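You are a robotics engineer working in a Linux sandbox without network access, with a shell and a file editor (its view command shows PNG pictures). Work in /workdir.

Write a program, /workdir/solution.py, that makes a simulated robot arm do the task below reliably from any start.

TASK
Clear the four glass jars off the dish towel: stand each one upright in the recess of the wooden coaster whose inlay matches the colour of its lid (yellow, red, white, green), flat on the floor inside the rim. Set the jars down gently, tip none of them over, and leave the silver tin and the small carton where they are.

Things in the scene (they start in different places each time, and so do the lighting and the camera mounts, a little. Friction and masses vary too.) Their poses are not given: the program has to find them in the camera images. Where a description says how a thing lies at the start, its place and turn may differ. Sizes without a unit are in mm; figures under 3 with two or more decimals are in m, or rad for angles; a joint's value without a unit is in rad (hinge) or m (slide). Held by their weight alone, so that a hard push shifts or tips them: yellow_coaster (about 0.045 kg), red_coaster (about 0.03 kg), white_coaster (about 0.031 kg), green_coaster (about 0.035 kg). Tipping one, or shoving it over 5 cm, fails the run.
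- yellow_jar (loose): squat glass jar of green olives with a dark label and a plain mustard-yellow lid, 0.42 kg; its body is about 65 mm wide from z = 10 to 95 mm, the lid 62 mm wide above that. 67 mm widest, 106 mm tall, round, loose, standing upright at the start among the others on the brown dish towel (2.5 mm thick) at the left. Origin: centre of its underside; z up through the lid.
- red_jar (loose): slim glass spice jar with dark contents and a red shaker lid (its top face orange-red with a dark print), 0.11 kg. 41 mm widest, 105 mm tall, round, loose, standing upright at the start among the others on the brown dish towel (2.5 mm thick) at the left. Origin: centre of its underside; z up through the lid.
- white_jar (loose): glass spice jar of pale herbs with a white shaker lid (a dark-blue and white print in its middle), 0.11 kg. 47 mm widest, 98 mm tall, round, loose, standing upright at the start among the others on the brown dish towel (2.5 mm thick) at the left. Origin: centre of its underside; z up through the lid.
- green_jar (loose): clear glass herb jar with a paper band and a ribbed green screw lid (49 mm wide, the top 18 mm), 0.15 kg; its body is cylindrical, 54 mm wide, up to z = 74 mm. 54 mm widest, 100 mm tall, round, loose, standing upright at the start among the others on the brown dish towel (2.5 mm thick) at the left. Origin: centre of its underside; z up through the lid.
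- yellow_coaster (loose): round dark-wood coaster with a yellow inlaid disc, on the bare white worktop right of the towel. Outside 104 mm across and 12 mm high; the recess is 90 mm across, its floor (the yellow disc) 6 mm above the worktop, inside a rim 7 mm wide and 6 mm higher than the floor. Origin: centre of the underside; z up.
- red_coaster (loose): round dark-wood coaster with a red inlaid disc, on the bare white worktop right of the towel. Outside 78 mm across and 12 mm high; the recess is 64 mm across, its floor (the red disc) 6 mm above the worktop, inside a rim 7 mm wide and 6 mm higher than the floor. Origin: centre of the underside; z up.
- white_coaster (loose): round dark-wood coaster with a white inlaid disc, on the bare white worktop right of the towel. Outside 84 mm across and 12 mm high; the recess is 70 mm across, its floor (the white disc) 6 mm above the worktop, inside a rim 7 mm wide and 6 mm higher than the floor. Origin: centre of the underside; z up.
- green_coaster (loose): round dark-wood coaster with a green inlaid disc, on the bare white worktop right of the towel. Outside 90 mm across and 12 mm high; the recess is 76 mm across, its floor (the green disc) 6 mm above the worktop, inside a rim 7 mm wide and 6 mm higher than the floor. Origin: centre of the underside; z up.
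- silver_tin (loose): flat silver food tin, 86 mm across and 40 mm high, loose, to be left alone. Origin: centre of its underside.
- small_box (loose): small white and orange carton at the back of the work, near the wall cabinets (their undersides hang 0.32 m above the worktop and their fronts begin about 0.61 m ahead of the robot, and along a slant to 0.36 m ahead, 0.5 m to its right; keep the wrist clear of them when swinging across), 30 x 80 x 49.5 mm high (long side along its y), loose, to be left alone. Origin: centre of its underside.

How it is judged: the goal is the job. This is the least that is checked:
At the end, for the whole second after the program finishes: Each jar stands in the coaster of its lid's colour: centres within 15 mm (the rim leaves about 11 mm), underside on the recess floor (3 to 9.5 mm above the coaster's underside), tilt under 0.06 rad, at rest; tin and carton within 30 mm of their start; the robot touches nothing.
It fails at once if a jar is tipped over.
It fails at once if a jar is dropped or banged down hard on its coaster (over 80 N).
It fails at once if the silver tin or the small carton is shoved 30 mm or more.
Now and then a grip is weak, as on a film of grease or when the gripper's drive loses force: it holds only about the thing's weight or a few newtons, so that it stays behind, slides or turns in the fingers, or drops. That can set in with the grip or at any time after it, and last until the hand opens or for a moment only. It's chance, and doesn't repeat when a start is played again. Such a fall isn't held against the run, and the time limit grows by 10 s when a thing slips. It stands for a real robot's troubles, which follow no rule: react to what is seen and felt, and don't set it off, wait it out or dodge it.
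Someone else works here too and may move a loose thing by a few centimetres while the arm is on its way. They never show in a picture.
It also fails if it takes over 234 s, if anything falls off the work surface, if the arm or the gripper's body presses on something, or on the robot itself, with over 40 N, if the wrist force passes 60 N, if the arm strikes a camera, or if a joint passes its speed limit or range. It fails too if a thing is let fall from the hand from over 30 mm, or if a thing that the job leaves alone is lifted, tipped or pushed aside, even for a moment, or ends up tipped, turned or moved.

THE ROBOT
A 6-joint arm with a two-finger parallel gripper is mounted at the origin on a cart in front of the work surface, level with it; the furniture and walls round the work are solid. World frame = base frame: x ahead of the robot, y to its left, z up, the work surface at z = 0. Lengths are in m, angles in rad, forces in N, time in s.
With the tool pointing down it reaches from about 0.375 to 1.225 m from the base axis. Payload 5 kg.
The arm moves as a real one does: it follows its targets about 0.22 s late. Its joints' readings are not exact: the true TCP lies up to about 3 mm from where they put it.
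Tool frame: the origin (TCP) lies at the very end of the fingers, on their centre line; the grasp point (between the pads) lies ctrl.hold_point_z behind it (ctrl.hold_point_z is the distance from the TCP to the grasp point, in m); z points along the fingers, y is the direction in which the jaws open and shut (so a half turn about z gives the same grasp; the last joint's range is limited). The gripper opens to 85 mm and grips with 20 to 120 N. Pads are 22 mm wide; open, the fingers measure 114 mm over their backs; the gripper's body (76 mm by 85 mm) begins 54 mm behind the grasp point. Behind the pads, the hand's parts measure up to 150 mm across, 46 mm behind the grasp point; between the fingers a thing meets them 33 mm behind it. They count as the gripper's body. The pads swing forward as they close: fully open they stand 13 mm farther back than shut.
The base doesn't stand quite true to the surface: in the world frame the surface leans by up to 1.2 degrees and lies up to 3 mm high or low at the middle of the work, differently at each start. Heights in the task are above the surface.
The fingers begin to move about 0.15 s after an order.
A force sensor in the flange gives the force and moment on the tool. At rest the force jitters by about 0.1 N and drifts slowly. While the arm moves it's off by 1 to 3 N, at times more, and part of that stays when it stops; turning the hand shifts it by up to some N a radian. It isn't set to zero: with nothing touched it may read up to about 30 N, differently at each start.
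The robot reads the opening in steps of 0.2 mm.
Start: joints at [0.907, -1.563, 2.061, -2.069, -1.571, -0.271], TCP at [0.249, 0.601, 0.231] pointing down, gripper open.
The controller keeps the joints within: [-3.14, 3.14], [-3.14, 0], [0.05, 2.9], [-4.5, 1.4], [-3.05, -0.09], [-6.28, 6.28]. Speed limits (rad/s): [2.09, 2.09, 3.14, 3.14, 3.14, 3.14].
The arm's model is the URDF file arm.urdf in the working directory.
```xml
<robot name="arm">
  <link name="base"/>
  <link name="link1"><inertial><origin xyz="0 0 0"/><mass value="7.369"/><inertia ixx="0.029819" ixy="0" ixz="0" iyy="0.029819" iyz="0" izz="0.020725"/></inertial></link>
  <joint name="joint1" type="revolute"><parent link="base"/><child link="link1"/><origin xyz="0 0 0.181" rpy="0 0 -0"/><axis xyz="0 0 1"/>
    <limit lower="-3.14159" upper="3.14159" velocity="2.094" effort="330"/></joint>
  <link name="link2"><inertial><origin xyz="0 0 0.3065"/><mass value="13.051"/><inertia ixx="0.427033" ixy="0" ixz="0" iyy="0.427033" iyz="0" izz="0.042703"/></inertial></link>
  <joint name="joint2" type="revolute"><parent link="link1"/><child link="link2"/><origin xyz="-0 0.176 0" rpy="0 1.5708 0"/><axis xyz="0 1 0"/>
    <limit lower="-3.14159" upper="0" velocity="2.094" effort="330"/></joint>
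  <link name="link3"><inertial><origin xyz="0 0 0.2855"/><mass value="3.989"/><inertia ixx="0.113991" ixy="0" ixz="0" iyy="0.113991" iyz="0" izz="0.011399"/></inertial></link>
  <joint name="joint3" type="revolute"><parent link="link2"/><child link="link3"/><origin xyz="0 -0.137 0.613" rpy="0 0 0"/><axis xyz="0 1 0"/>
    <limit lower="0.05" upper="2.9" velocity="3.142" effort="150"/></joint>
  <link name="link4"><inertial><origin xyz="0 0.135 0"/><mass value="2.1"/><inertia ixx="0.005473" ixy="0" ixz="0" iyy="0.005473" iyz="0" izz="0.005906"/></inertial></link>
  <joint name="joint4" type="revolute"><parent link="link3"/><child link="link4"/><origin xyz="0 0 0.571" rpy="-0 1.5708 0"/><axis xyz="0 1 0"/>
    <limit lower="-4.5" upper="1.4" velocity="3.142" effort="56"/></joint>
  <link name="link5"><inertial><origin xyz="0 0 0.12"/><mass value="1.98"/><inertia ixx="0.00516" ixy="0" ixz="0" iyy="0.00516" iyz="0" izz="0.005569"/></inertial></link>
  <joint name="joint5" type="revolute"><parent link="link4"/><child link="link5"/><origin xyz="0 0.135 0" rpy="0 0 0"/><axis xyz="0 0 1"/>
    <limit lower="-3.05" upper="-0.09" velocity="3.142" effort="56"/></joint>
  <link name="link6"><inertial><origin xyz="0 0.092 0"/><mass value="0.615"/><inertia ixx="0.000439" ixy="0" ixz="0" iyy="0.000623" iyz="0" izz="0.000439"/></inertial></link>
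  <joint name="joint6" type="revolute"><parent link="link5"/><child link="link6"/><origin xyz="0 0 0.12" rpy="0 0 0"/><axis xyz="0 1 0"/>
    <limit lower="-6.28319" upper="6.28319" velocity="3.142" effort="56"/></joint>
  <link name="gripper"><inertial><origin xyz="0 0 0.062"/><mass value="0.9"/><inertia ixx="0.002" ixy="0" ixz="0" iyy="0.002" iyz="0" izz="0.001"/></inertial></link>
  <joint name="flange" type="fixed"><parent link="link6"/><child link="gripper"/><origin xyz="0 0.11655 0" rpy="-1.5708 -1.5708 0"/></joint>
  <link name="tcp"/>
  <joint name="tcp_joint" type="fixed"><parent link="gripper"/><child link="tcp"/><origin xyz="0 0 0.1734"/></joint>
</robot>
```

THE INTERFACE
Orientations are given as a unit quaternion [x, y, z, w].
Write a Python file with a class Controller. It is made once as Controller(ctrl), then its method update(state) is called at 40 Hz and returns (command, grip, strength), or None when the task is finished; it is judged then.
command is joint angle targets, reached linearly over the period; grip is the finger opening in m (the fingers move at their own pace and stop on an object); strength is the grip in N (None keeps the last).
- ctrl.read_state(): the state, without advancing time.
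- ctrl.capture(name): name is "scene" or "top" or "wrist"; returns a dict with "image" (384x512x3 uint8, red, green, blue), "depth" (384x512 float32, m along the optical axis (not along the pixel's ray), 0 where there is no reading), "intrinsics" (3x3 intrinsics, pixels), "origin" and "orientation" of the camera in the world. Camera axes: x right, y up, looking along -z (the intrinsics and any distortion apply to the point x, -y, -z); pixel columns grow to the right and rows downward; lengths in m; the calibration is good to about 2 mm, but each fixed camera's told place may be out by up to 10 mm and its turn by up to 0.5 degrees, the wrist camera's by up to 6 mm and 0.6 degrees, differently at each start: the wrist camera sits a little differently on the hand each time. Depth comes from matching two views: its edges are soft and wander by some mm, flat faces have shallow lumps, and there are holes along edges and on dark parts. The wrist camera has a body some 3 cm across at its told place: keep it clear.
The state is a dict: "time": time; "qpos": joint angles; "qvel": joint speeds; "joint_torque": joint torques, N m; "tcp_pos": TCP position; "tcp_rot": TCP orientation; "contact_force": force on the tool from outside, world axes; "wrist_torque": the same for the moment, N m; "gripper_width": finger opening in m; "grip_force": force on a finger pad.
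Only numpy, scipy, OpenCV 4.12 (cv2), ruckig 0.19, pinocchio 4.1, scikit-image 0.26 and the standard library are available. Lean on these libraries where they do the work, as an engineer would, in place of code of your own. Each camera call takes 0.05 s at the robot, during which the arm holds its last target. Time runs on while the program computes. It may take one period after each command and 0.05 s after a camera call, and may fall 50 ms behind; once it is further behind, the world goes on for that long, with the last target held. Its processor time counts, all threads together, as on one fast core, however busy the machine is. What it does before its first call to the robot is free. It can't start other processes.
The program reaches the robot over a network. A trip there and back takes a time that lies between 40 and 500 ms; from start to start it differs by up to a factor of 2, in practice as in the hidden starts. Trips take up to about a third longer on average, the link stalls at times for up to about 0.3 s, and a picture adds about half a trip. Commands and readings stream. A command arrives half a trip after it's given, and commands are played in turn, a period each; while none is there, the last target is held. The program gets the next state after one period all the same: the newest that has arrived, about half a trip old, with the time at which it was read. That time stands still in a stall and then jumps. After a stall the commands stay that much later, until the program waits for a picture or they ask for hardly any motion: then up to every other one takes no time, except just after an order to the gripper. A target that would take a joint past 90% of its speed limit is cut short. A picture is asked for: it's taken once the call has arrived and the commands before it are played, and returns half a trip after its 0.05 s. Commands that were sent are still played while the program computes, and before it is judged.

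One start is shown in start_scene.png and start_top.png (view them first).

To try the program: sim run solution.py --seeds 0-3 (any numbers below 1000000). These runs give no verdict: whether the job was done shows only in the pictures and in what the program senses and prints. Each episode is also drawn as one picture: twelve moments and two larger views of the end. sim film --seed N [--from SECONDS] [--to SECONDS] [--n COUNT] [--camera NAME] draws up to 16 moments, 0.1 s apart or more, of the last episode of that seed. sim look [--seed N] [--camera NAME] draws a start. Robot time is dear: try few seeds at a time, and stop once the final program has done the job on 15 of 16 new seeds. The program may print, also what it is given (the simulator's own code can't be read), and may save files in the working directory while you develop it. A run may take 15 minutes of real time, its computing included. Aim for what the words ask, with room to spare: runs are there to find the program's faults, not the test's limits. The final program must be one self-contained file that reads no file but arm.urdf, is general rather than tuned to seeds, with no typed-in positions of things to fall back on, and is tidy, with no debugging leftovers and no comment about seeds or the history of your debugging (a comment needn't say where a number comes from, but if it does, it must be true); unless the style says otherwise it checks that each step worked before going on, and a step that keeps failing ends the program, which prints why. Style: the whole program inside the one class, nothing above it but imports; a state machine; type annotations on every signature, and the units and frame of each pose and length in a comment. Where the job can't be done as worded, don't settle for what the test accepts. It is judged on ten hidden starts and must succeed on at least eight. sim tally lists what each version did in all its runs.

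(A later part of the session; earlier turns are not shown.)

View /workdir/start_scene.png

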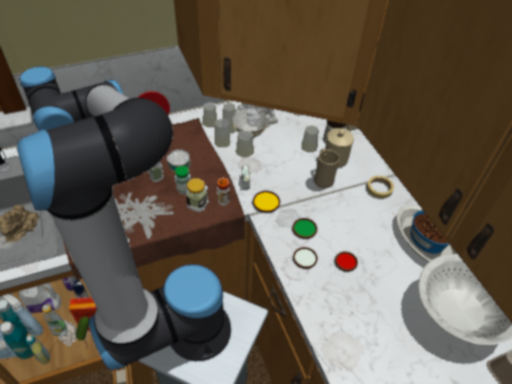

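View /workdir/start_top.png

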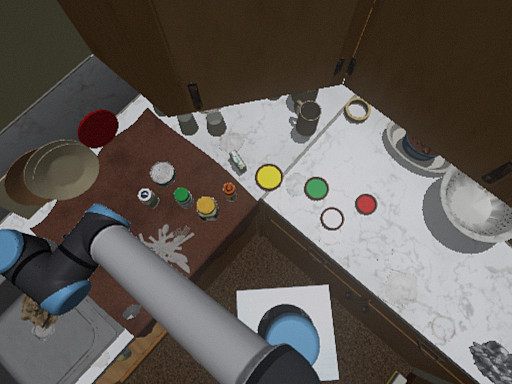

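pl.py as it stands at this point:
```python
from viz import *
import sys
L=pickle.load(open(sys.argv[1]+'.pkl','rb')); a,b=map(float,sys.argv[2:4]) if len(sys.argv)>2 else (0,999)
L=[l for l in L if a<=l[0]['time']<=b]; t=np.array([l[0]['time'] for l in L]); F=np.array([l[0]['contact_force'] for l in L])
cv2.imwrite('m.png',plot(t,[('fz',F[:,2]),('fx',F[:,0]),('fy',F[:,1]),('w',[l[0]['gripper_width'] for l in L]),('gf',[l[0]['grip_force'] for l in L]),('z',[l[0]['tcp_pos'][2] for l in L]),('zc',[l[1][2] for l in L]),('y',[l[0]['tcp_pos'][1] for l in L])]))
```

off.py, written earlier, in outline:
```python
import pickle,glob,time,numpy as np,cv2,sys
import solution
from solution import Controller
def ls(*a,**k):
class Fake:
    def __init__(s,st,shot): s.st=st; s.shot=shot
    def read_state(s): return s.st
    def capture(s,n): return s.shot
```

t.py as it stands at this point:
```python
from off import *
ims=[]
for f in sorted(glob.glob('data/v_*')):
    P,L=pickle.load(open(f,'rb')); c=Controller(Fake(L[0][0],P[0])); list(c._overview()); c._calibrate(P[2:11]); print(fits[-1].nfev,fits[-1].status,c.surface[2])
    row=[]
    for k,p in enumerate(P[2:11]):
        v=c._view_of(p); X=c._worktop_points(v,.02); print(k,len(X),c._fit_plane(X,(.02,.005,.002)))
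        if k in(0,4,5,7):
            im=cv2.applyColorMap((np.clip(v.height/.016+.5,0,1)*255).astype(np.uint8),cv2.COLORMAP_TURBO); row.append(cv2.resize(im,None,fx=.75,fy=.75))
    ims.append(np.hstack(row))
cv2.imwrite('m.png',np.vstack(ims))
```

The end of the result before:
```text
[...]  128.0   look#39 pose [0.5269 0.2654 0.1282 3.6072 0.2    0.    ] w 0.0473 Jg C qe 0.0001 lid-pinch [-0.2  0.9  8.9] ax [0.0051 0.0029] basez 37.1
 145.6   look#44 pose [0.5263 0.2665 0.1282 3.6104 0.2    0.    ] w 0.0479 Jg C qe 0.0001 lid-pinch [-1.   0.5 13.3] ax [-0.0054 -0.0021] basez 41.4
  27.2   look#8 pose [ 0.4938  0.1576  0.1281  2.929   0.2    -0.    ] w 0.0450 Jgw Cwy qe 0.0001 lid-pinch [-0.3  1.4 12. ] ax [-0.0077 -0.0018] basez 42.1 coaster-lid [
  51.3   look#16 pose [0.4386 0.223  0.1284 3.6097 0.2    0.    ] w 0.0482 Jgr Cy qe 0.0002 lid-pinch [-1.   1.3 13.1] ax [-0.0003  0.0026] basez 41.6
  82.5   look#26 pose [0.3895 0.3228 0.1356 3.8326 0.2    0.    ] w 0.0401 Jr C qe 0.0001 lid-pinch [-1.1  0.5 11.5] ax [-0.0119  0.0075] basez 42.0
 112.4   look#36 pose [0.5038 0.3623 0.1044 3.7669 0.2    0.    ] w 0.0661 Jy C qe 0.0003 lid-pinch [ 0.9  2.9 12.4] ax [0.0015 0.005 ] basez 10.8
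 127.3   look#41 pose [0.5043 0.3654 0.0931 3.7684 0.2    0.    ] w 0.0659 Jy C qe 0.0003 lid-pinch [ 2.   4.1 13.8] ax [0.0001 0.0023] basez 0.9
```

```bash
cd /workdir; awk '$1>105' data/r_1799224159708.txt | cut -c1-200; echo; awk '$1>70 && $1<95' data/r_1799224121540.txt| cut -c1-200; echo; awk '$1>120 && $1<147' data/r_1799224142641.txt| cut -c1-200; python pl.py data/r_1799224159708 108 148; cp m.png m1.png;  python pl.py data/r_1799224142641 122 166; cp m.png m2.png; python pl.py data/r_1799224127577 22 58
```

View /workdir/m1.png

View /workdir/m2.png

View /workdir/m.png

```text
 107.5   look#34 pose [0.5024 0.3628 0.155  3.7669 0.2    0.    ] w 0.0851 Jy C qe 0.0001 lid-pinch [  1.3  -0.3 -48.1] ax [-0.0009  0.0073] basez 0.9
 107.5 GRASP yellow
 110.0   look#35 pose [0.5038 0.3623 0.0899 3.7669 0.2    0.    ] w 0.0851 Jy C qe 0.0001 lid-pinch [-0.2 -0.4 16.9] ax [-0.0011  0.0047] basez 0.8
 111.4 CARRY yellow
 112.4   look#36 pose [0.5038 0.3623 0.1044 3.7669 0.2    0.    ] w 0.0661 Jy C qe 0.0003 lid-pinch [ 0.9  2.9 12.4] ax [0.0015 0.005 ] basez 10.8
 112.4 SET_DOWN yellow
 118.7   look#37 pose [0.5038 0.3623 0.0939 3.7669 0.2    0.    ] w 0.0661 Jy C qe 0.0000 lid-pinch [ 1.1  3.  12.9] ax [-0.0018  0.0033] basez 0.8
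 118.7 RELEASE yellow
 121.4   look#38 pose [0.5038 0.3623 0.155  3.7669 0.2    0.    ] w 0.0851 Jy C qe 0.0000 lid-pinch [  0.8   3.2 -48.1] ax [-0.0017  0.007 ] basez 0.9
 121.4 APPROACH yellow
 122.8   look#39 pose [0.5046 0.3655 0.155  3.7684 0.2    0.    ] w 0.0851 Jy C qe 0.0000 lid-pinch [ -0.3   0.1 -48.1] ax [-0.0012  0.0097] basez 0.9
 122.8 GRASP yellow
 125.1   look#40 pose [0.5043 0.3654 0.0899 3.7684 0.2    0.    ] w 0.0851 Jy C qe 0.0000 lid-pinch [-0.2 -0.4 16.9] ax [-0.0032  0.0056] basez 0.8
 126.3 CARRY yellow
 127.3   look#41 pose [0.5043 0.3654 0.0931 3.7684 0.2    0.    ] w 0.0659 Jy C qe 0.0003 lid-pinch [ 2.   4.1 13.8] ax [0.0001 0.0023] basez 0.9
 128.5   look#42 pose [0.5043 0.3654 0.0933 3.7684 0.2    0.    ] w 0.0659 Jy C qe 0.0003 lid-pinch [ 2.   4.2 13.8] ax [0.0032 0.0034] basez 1.1
 131.9   look#43 pose [0.5    0.19   0.1342 3.177  0.2    0.    ] w 0.0659 Jy Cwy qe 0.0003 lid-pinch [ 4.1  2.4 13.8] ax [0.0066 0.0021] basez 42.0 coaster-lid [   5.  -174.5]
 131.9 !!MOVED coaster white [ 0.5294 -0.1312] [ 0.5363 -0.0629]
 134.8   look#44 pose [0.509  0.018  0.1342 3.1769 0.2    0.    ] w 0.0659 Jwy Cwy qe 0.0004 lid-pinch [ 4.1  3.  13.9] ax [0.0038 0.0013] basez 42.0 coaster-lid [-3.9 -3.6]
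 134.8 !!MOVED coaster white [ 0.5363 -0.0629] [ 0.5296 -0.1316]
 134.8 ALIGN yellow
 136.5   look#45 pose [0.5055 0.0145 0.1121 3.1769 0.2    0.    ] w 0.0659 Jwy Cwy qe 0.0003 lid-pinch [ 4.   2.3 14. ] ax [0.005  0.0015] basez 20.2 coaster-lid [-0.2  0.6]
 136.5 SET_DOWN yellow
 142.8   look#46 pose [0.5058 0.0152 0.0975 3.1769 0.2    0.    ] w 0.0659 Jy Cwy qe 0.0001 lid-pinch [ 4.1  2.2 14.2] ax [-0.0037  0.0027] basez 5.6 coaster-lid [-0.6 -0. ]
 142.8 RELEASE yellow
 145.5   look#47 pose [0.5058 0.0152 0.155  3.1769 0.2    0.    ] w 0.0851 Jwy Cwy qe 0.0000 lid-pinch [  4.    2.6 -43.2] ax [0.0026 0.0055] basez 5.8 coaster-lid [-0.6 -0.4]
 145.5 CHOOSE yellow
 145.5 INSPECT 
 148.8   look#48 pose [ 0.3418 -0.3822  0.185   2.3005  0.2     0.    ] w 0.0851 Jgr Cgr qe 0.0001
 148.8 DONE 

  71.8   look#22 pose [ 0.3246 -0.3244  0.1133  2.3556  0.2     0.    ] w 0.0399 Jr Crwy qe 0.0001 lid-pinch [ 0.8  1.1 11.9] ax [0.0009 0.0042] basez 20.1 coaster-lid [-0.8 -0.2]
  71.8 SET_DOWN red
  76.5   look#23 pose [ 0.3239 -0.3242  0.1006  2.3556  0.2     0.    ] w 0.0399 Jr Cry qe 0.0000 lid-pinch [ 0.9  0.7 11.9] ax [0.002  0.0044] basez 7.5 coaster-lid [-0.1 -0.1]
  76.5 RELEASE red
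  79.7   look#24 pose [ 0.3239 -0.3242  0.155   2.3556  0.2     0.    ] w 0.0610 J Crwy qe 0.0000 coaster-lid [-0.   0.4]
  79.7 !!SLIPPED it is not seen where it was set down
  79.7 RECOVER red
  80.9   look#25 pose [ 0.3239 -0.3242  0.155   2.3556  0.2     0.    ] w 0.0610 J Crwy qe 0.0000 coaster-lid [-0.1  0.5]
  83.2   look#26 pose [ 0.325  -0.33    0.26    2.3486  0.2     0.    ] w 0.0610 Jy Cgrwy qe 0.0000 coaster-lid [0.3 0.8]
  85.6   look#27 pose [ 0.405 -0.22   0.26   2.644  0.2    0.   ] w 0.0610 Jry Cgrwy qe 0.0000 lid-pinch [ -82.3 -104.2 -148.1] ax [-0.0001  0.0076] basez 6.9 coaster-lid [1.1 1.1]
  85.6 CHOOSE red
  85.7 APPROACH white
  89.7   look#28 pose [0.5238 0.2989 0.155  3.6601 0.2    0.    ] w 0.0670 Jgw C qe 0.0000 lid-pinch [  1.9  -0.7 -55.4] ax [0.0052 0.0039] basez 1.6
  89.7 GRASP white
  92.4   look#29 pose [0.5257 0.2981 0.0867 3.6601 0.2    0.    ] w 0.0670 Jw C qe 0.0000 lid-pinch [-0.1 -0.5 13. ] ax [0.0017 0.0004] basez 1.7
  94.2 CARRY white

 122.2   look#37 pose [0.5267 0.2646 0.155  3.6072 0.2    0.    ] w 0.0741 Jg C qe 0.0001 lid-pinch [  0.2   0.7 -54.6] ax [-0.0011 -0.0026] basez 0.4
 122.2 GRASP green
 124.8   look#38 pose [0.5269 0.2654 0.0862 3.6072 0.2    0.    ] w 0.0741 Jg C qe 0.0000 lid-pinch [-0.8 -0.5 14. ] ax [-0.002   0.0008] basez 0.1
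 126.7 CARRY green
 128.0   look#39 pose [0.5269 0.2654 0.1282 3.6072 0.2    0.    ] w 0.0473 Jg C qe 0.0001 lid-pinch [-0.2  0.9  8.9] ax [0.0051 0.0029] basez 37.1
 128.0 SET_DOWN green
 135.6   look#40 pose [0.5269 0.2654 0.091  3.6072 0.2    0.    ] w 0.0473 Jg C qe 0.0000 lid-pinch [-0.4  0.6  9.2] ax [-0.0017  0.0011] basez 0.2
 135.6 RELEASE green
 138.5   look#41 pose [0.5269 0.2654 0.155  3.6072 0.2    0.    ] w 0.0741 Jg C qe 0.0000 lid-pinch [ -0.7   1.1 -54.6] ax [-0.0007  0.0008] basez 0.4
 138.5 APPROACH green
 140.0   look#42 pose [0.5262 0.2665 0.155  3.6104 0.2    0.    ] w 0.0741 Jg C qe 0.0000 lid-pinch [  0.    0.  -54.6] ax [-0.0027  0.0003] basez 0.4
 140.0 GRASP green
 142.5   look#43 pose [0.5263 0.2665 0.0862 3.6104 0.2    0.    ] w 0.0741 Jg C qe 0.0001 lid-pinch [-0.3 -0.7 14. ] ax [-0.0025 -0.0001] basez 0.2
 144.3 CARRY green
 145.6   look#44 pose [0.5263 0.2665 0.1282 3.6104 0.2    0.    ] w 0.0479 Jg C qe 0.0001 lid-pinch [-1.   0.5 13.3] ax [-0.0054 -0.0021] basez 41.4
```

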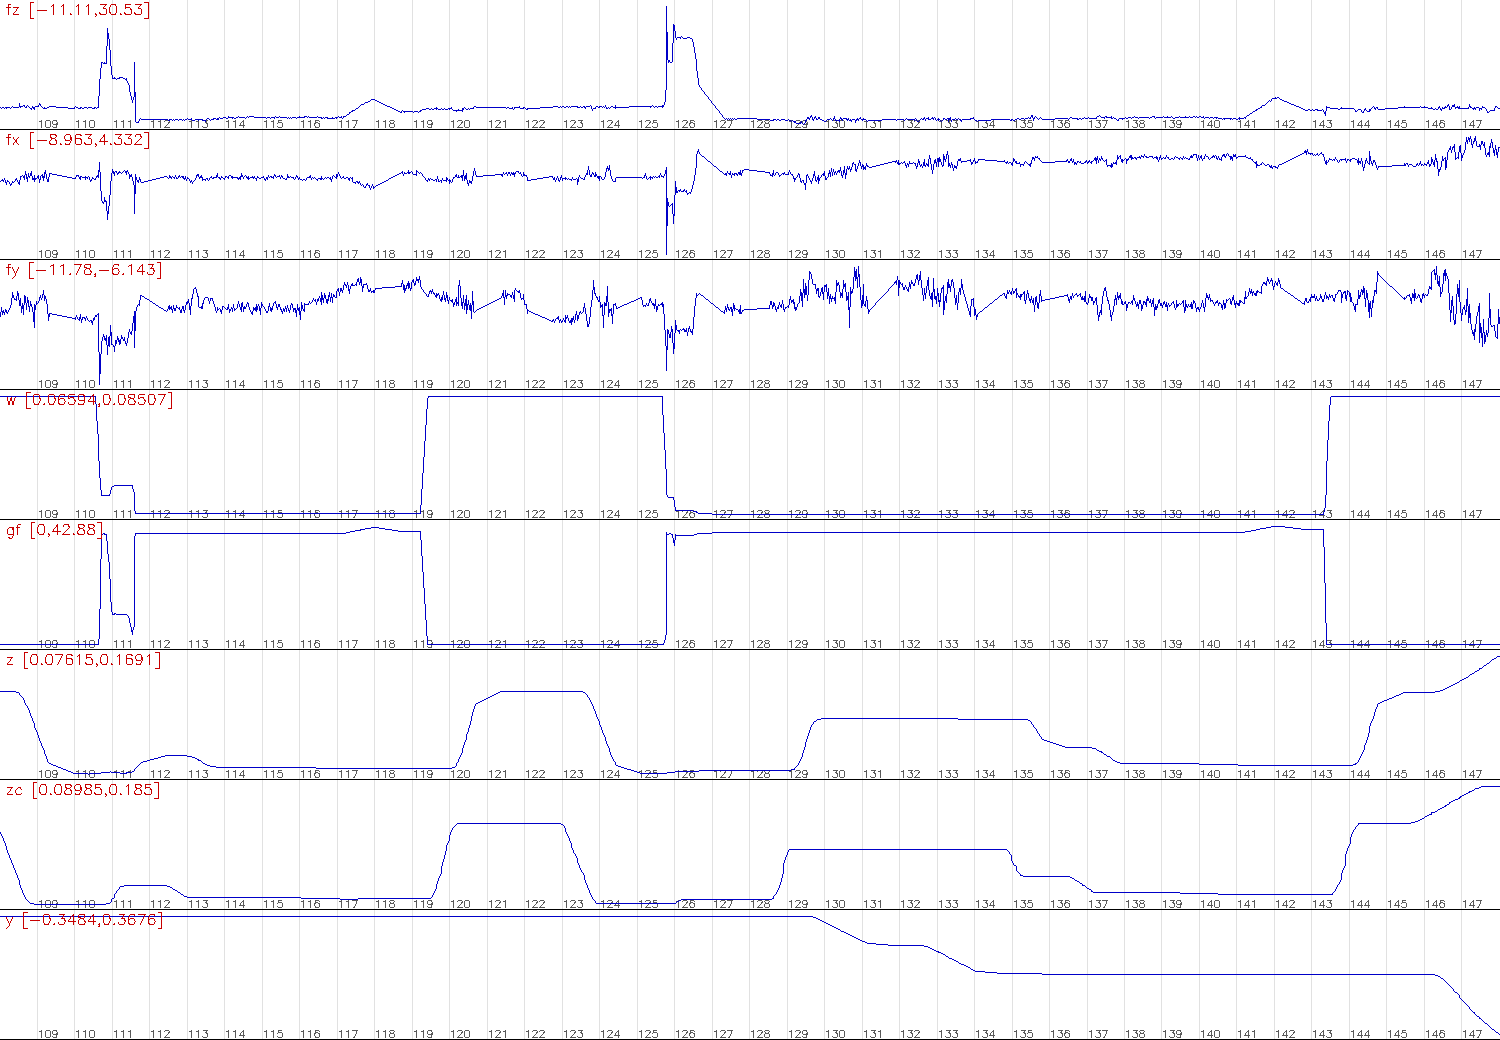

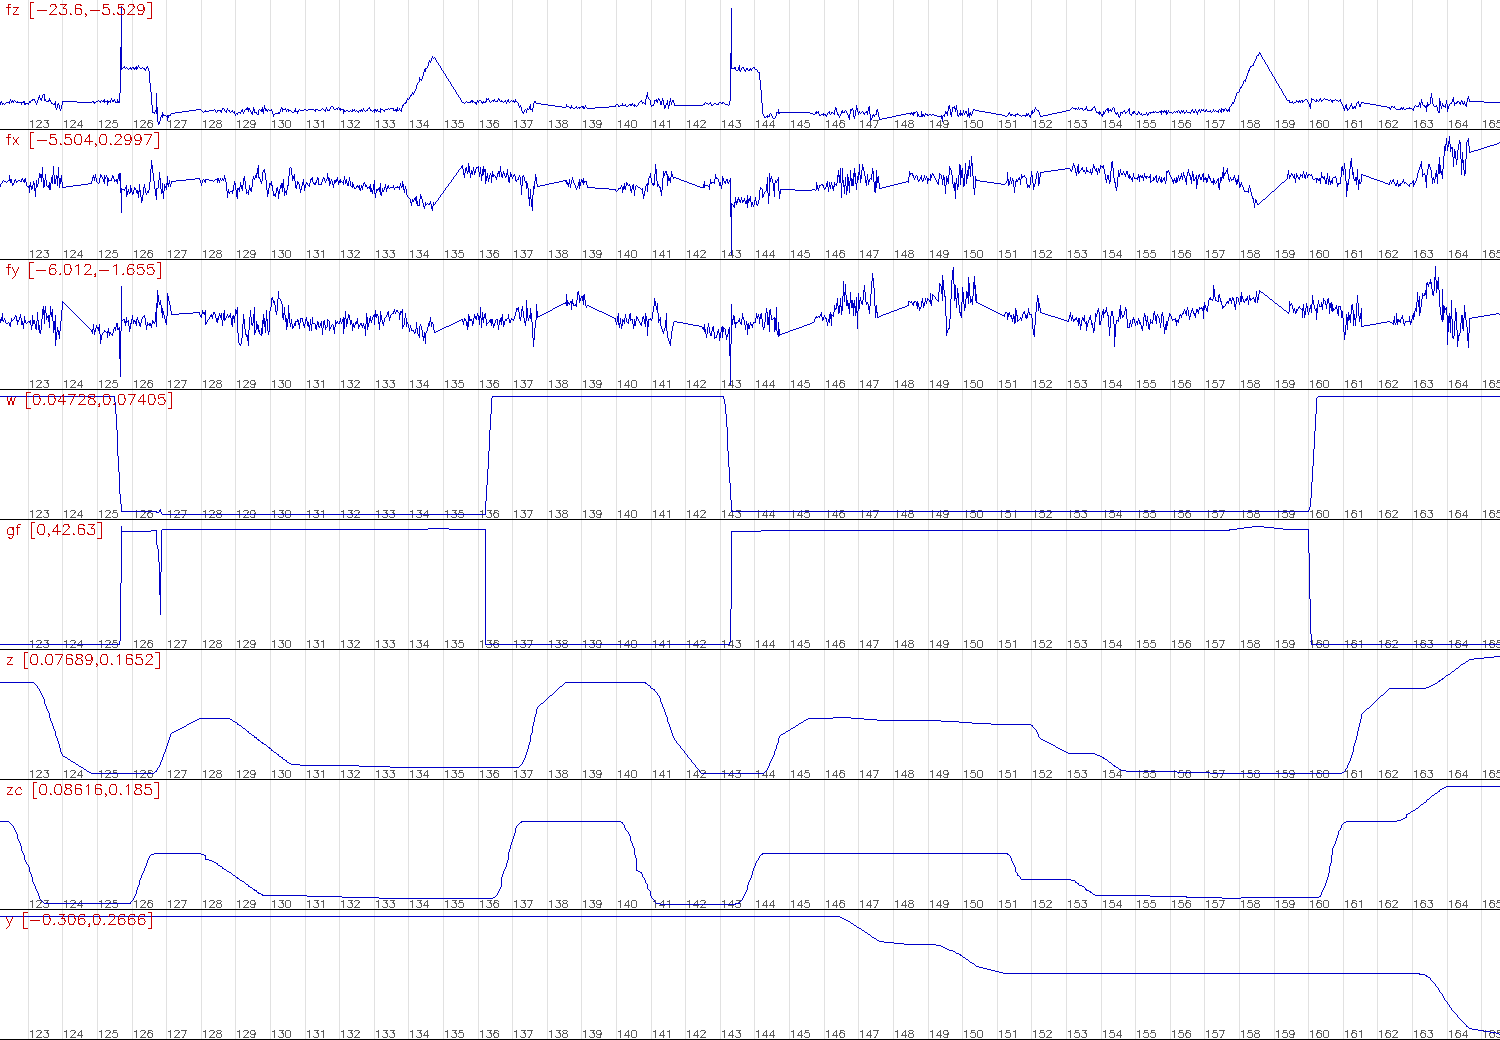

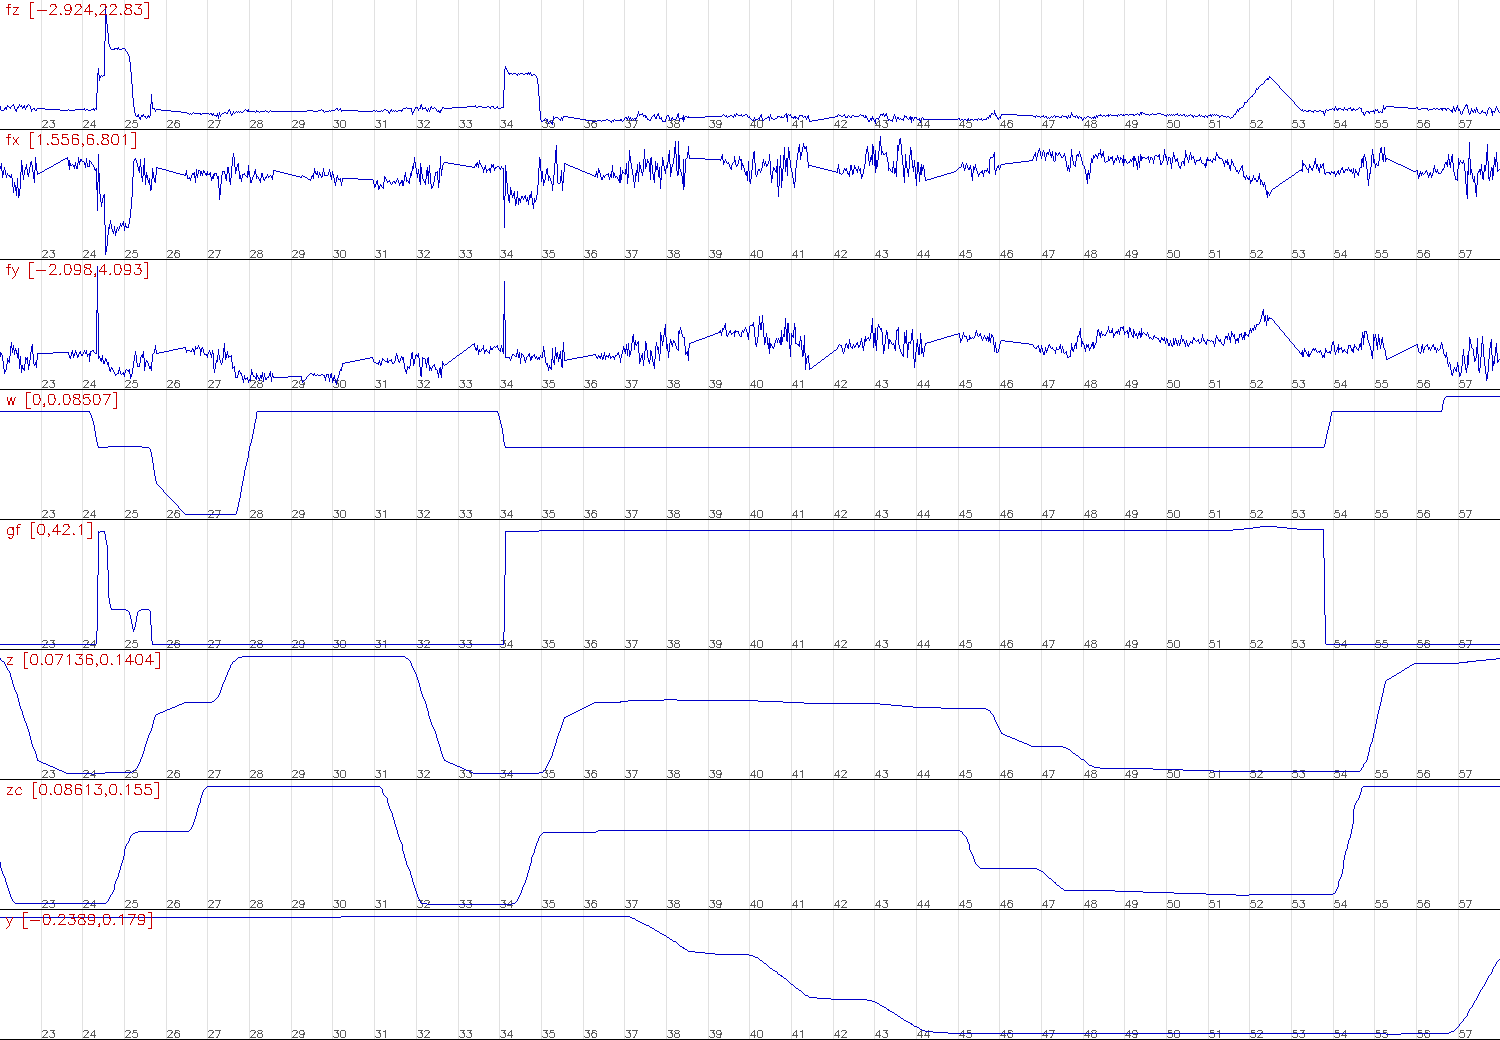

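```bash
cd /workdir; cat >> off.py <<'E'
def load(name):
    x=pickle.load(open(name,'rb')); x['shot']['depth']=x['shot']['depth'].astype(np.float32)/2e4; return x
def ctl(x):
    c=Controller(Fake({'qpos':np.zeros(6)},None)); c.mount=x['mount']; c.surface=x['surface']; c.coasters=dict(x['coasters']); c.pose=x['pose']; return c
E
cat > t.py <<'E'
from off import *
ims=[]
for n in ['1799224121540_24','1799224121540_26','1799224159708_43','1799224159708_35','1799224159708_34','1799224159708_45']:
    x=load(f'data/r_{n}.shot'); c=ctl(x); v=c._view_of(x['shot']); im=x['shot']['image'][...,::-1].copy()
    for k,p in x['coasters'].items():
        a=np.linspace(0,6.28,20); r=c.SIZES[k].coaster_radius
        for u in v.pixels(np.c_[p[0]+r*np.cos(a),p[1]+r*np.sin(a),a*0+.012]): cv2.circle(im,tuple(u.astype(int).tolist()),1,(255,0,255))
    fits.clear(); print(n,c._find_jar(v,'red'),[np.percentile(f.fun,[10,50,90]) for f in fits])
    m=np.dstack([c._is_colour(v.hsv,'red'),v.level,v.solid]).astype(np.uint8)*200
    ims.append(np.vstack([im,m]))
    if n.endswith('24'): print(v.hsv[195:250:5,235:290:5].transpose(2,0,1))
cv2.imwrite('m.png',np.vstack([np.hstack(ims[:3]),np.hstack(ims[3:])]))
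E
python t.py
```

View /workdir/m.png

```text
1799224121540_24 None []
[[[  0   3   0   1   2   5   0   1  15  30 105]
  [ 16  12  10  12  13  13   7   4   5  70  60]
  [ 13  11  13  13  12  13  13   7   5  68  60]
  [ 12   0  10 120   9  14  14  12   5  68  90]
  [140  20  23 177  14  12  11  15   7  70  70]
  [ 80  12  12  13  11  14  13   7  11  60  60]
  [150  12  11  10  13  11  10  11   9  75  50]
  [ 50   8  13  13  14  45  13  12  12  45  68]
  [ 13   3  20  30  15  14  13   4  50  75  70]
  [ 12  13  13  10  11   9  11  45  80  60  60]
  [ 45  53  45  75  80  75  45   0  45  50  40]]

 [[201 244 182 223 243 194 205 170   4   2   3]
  [247 206 156 200 235 205 165 189  69   5   2]
  [202 202 234 243 200 215 190 245 194   6   3]
  [204   0  38  20  94 220 193 210 179   6   2]
  [109  96  51  96 214 178 219 227 174   5   5]
  [ 90 222 193 205 215 227 223 131 108   5   2]
  [255 208 215 191 208 212 222 195 140   3   5]
  [ 36 224 215 222 231  73 198 208   9   3   6]
  [209 187  43  64 198 242 188  89   5   7   5]
  [213 247 212 145 180 151  29   3   5   3   5]
  [  4   6   7   7   5   3   4   2   4   6   5]]

 [[ 52  46  49  48  41  50  51  63 135 152 156]
  [ 62  63  67  65  64  61  51  54  67 158 147]
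  [ 63  62  62  63  65  64  63  50  46 157 155]
  [ 65   2  20  13  19  66  66  63  47 159 153]
  [ 14  16  65  24  37  56  63  64  60 156 156]
  [ 17  62  66  66  63  63  64  66  71 157 156]
  [  2  65  63  68  65  65  61  64  71 155 156]
  [ 21  25  64  61  65  14  67  65 137 154 158]
  [ 66  30  18   4  40  61  65  77 156 156 157]
  [ 61  62  66  65  68  64 123 150 148 158 158]
  [142 157 142 154 157 156 141 137 141 137 149]]]
1799224121540_26 None [array([-14.831 ,  -1.0273,   1.0039])]
1799224159708_43 None []
1799224159708_35 None []
1799224159708_34 None []
1799224159708_45 None []
```

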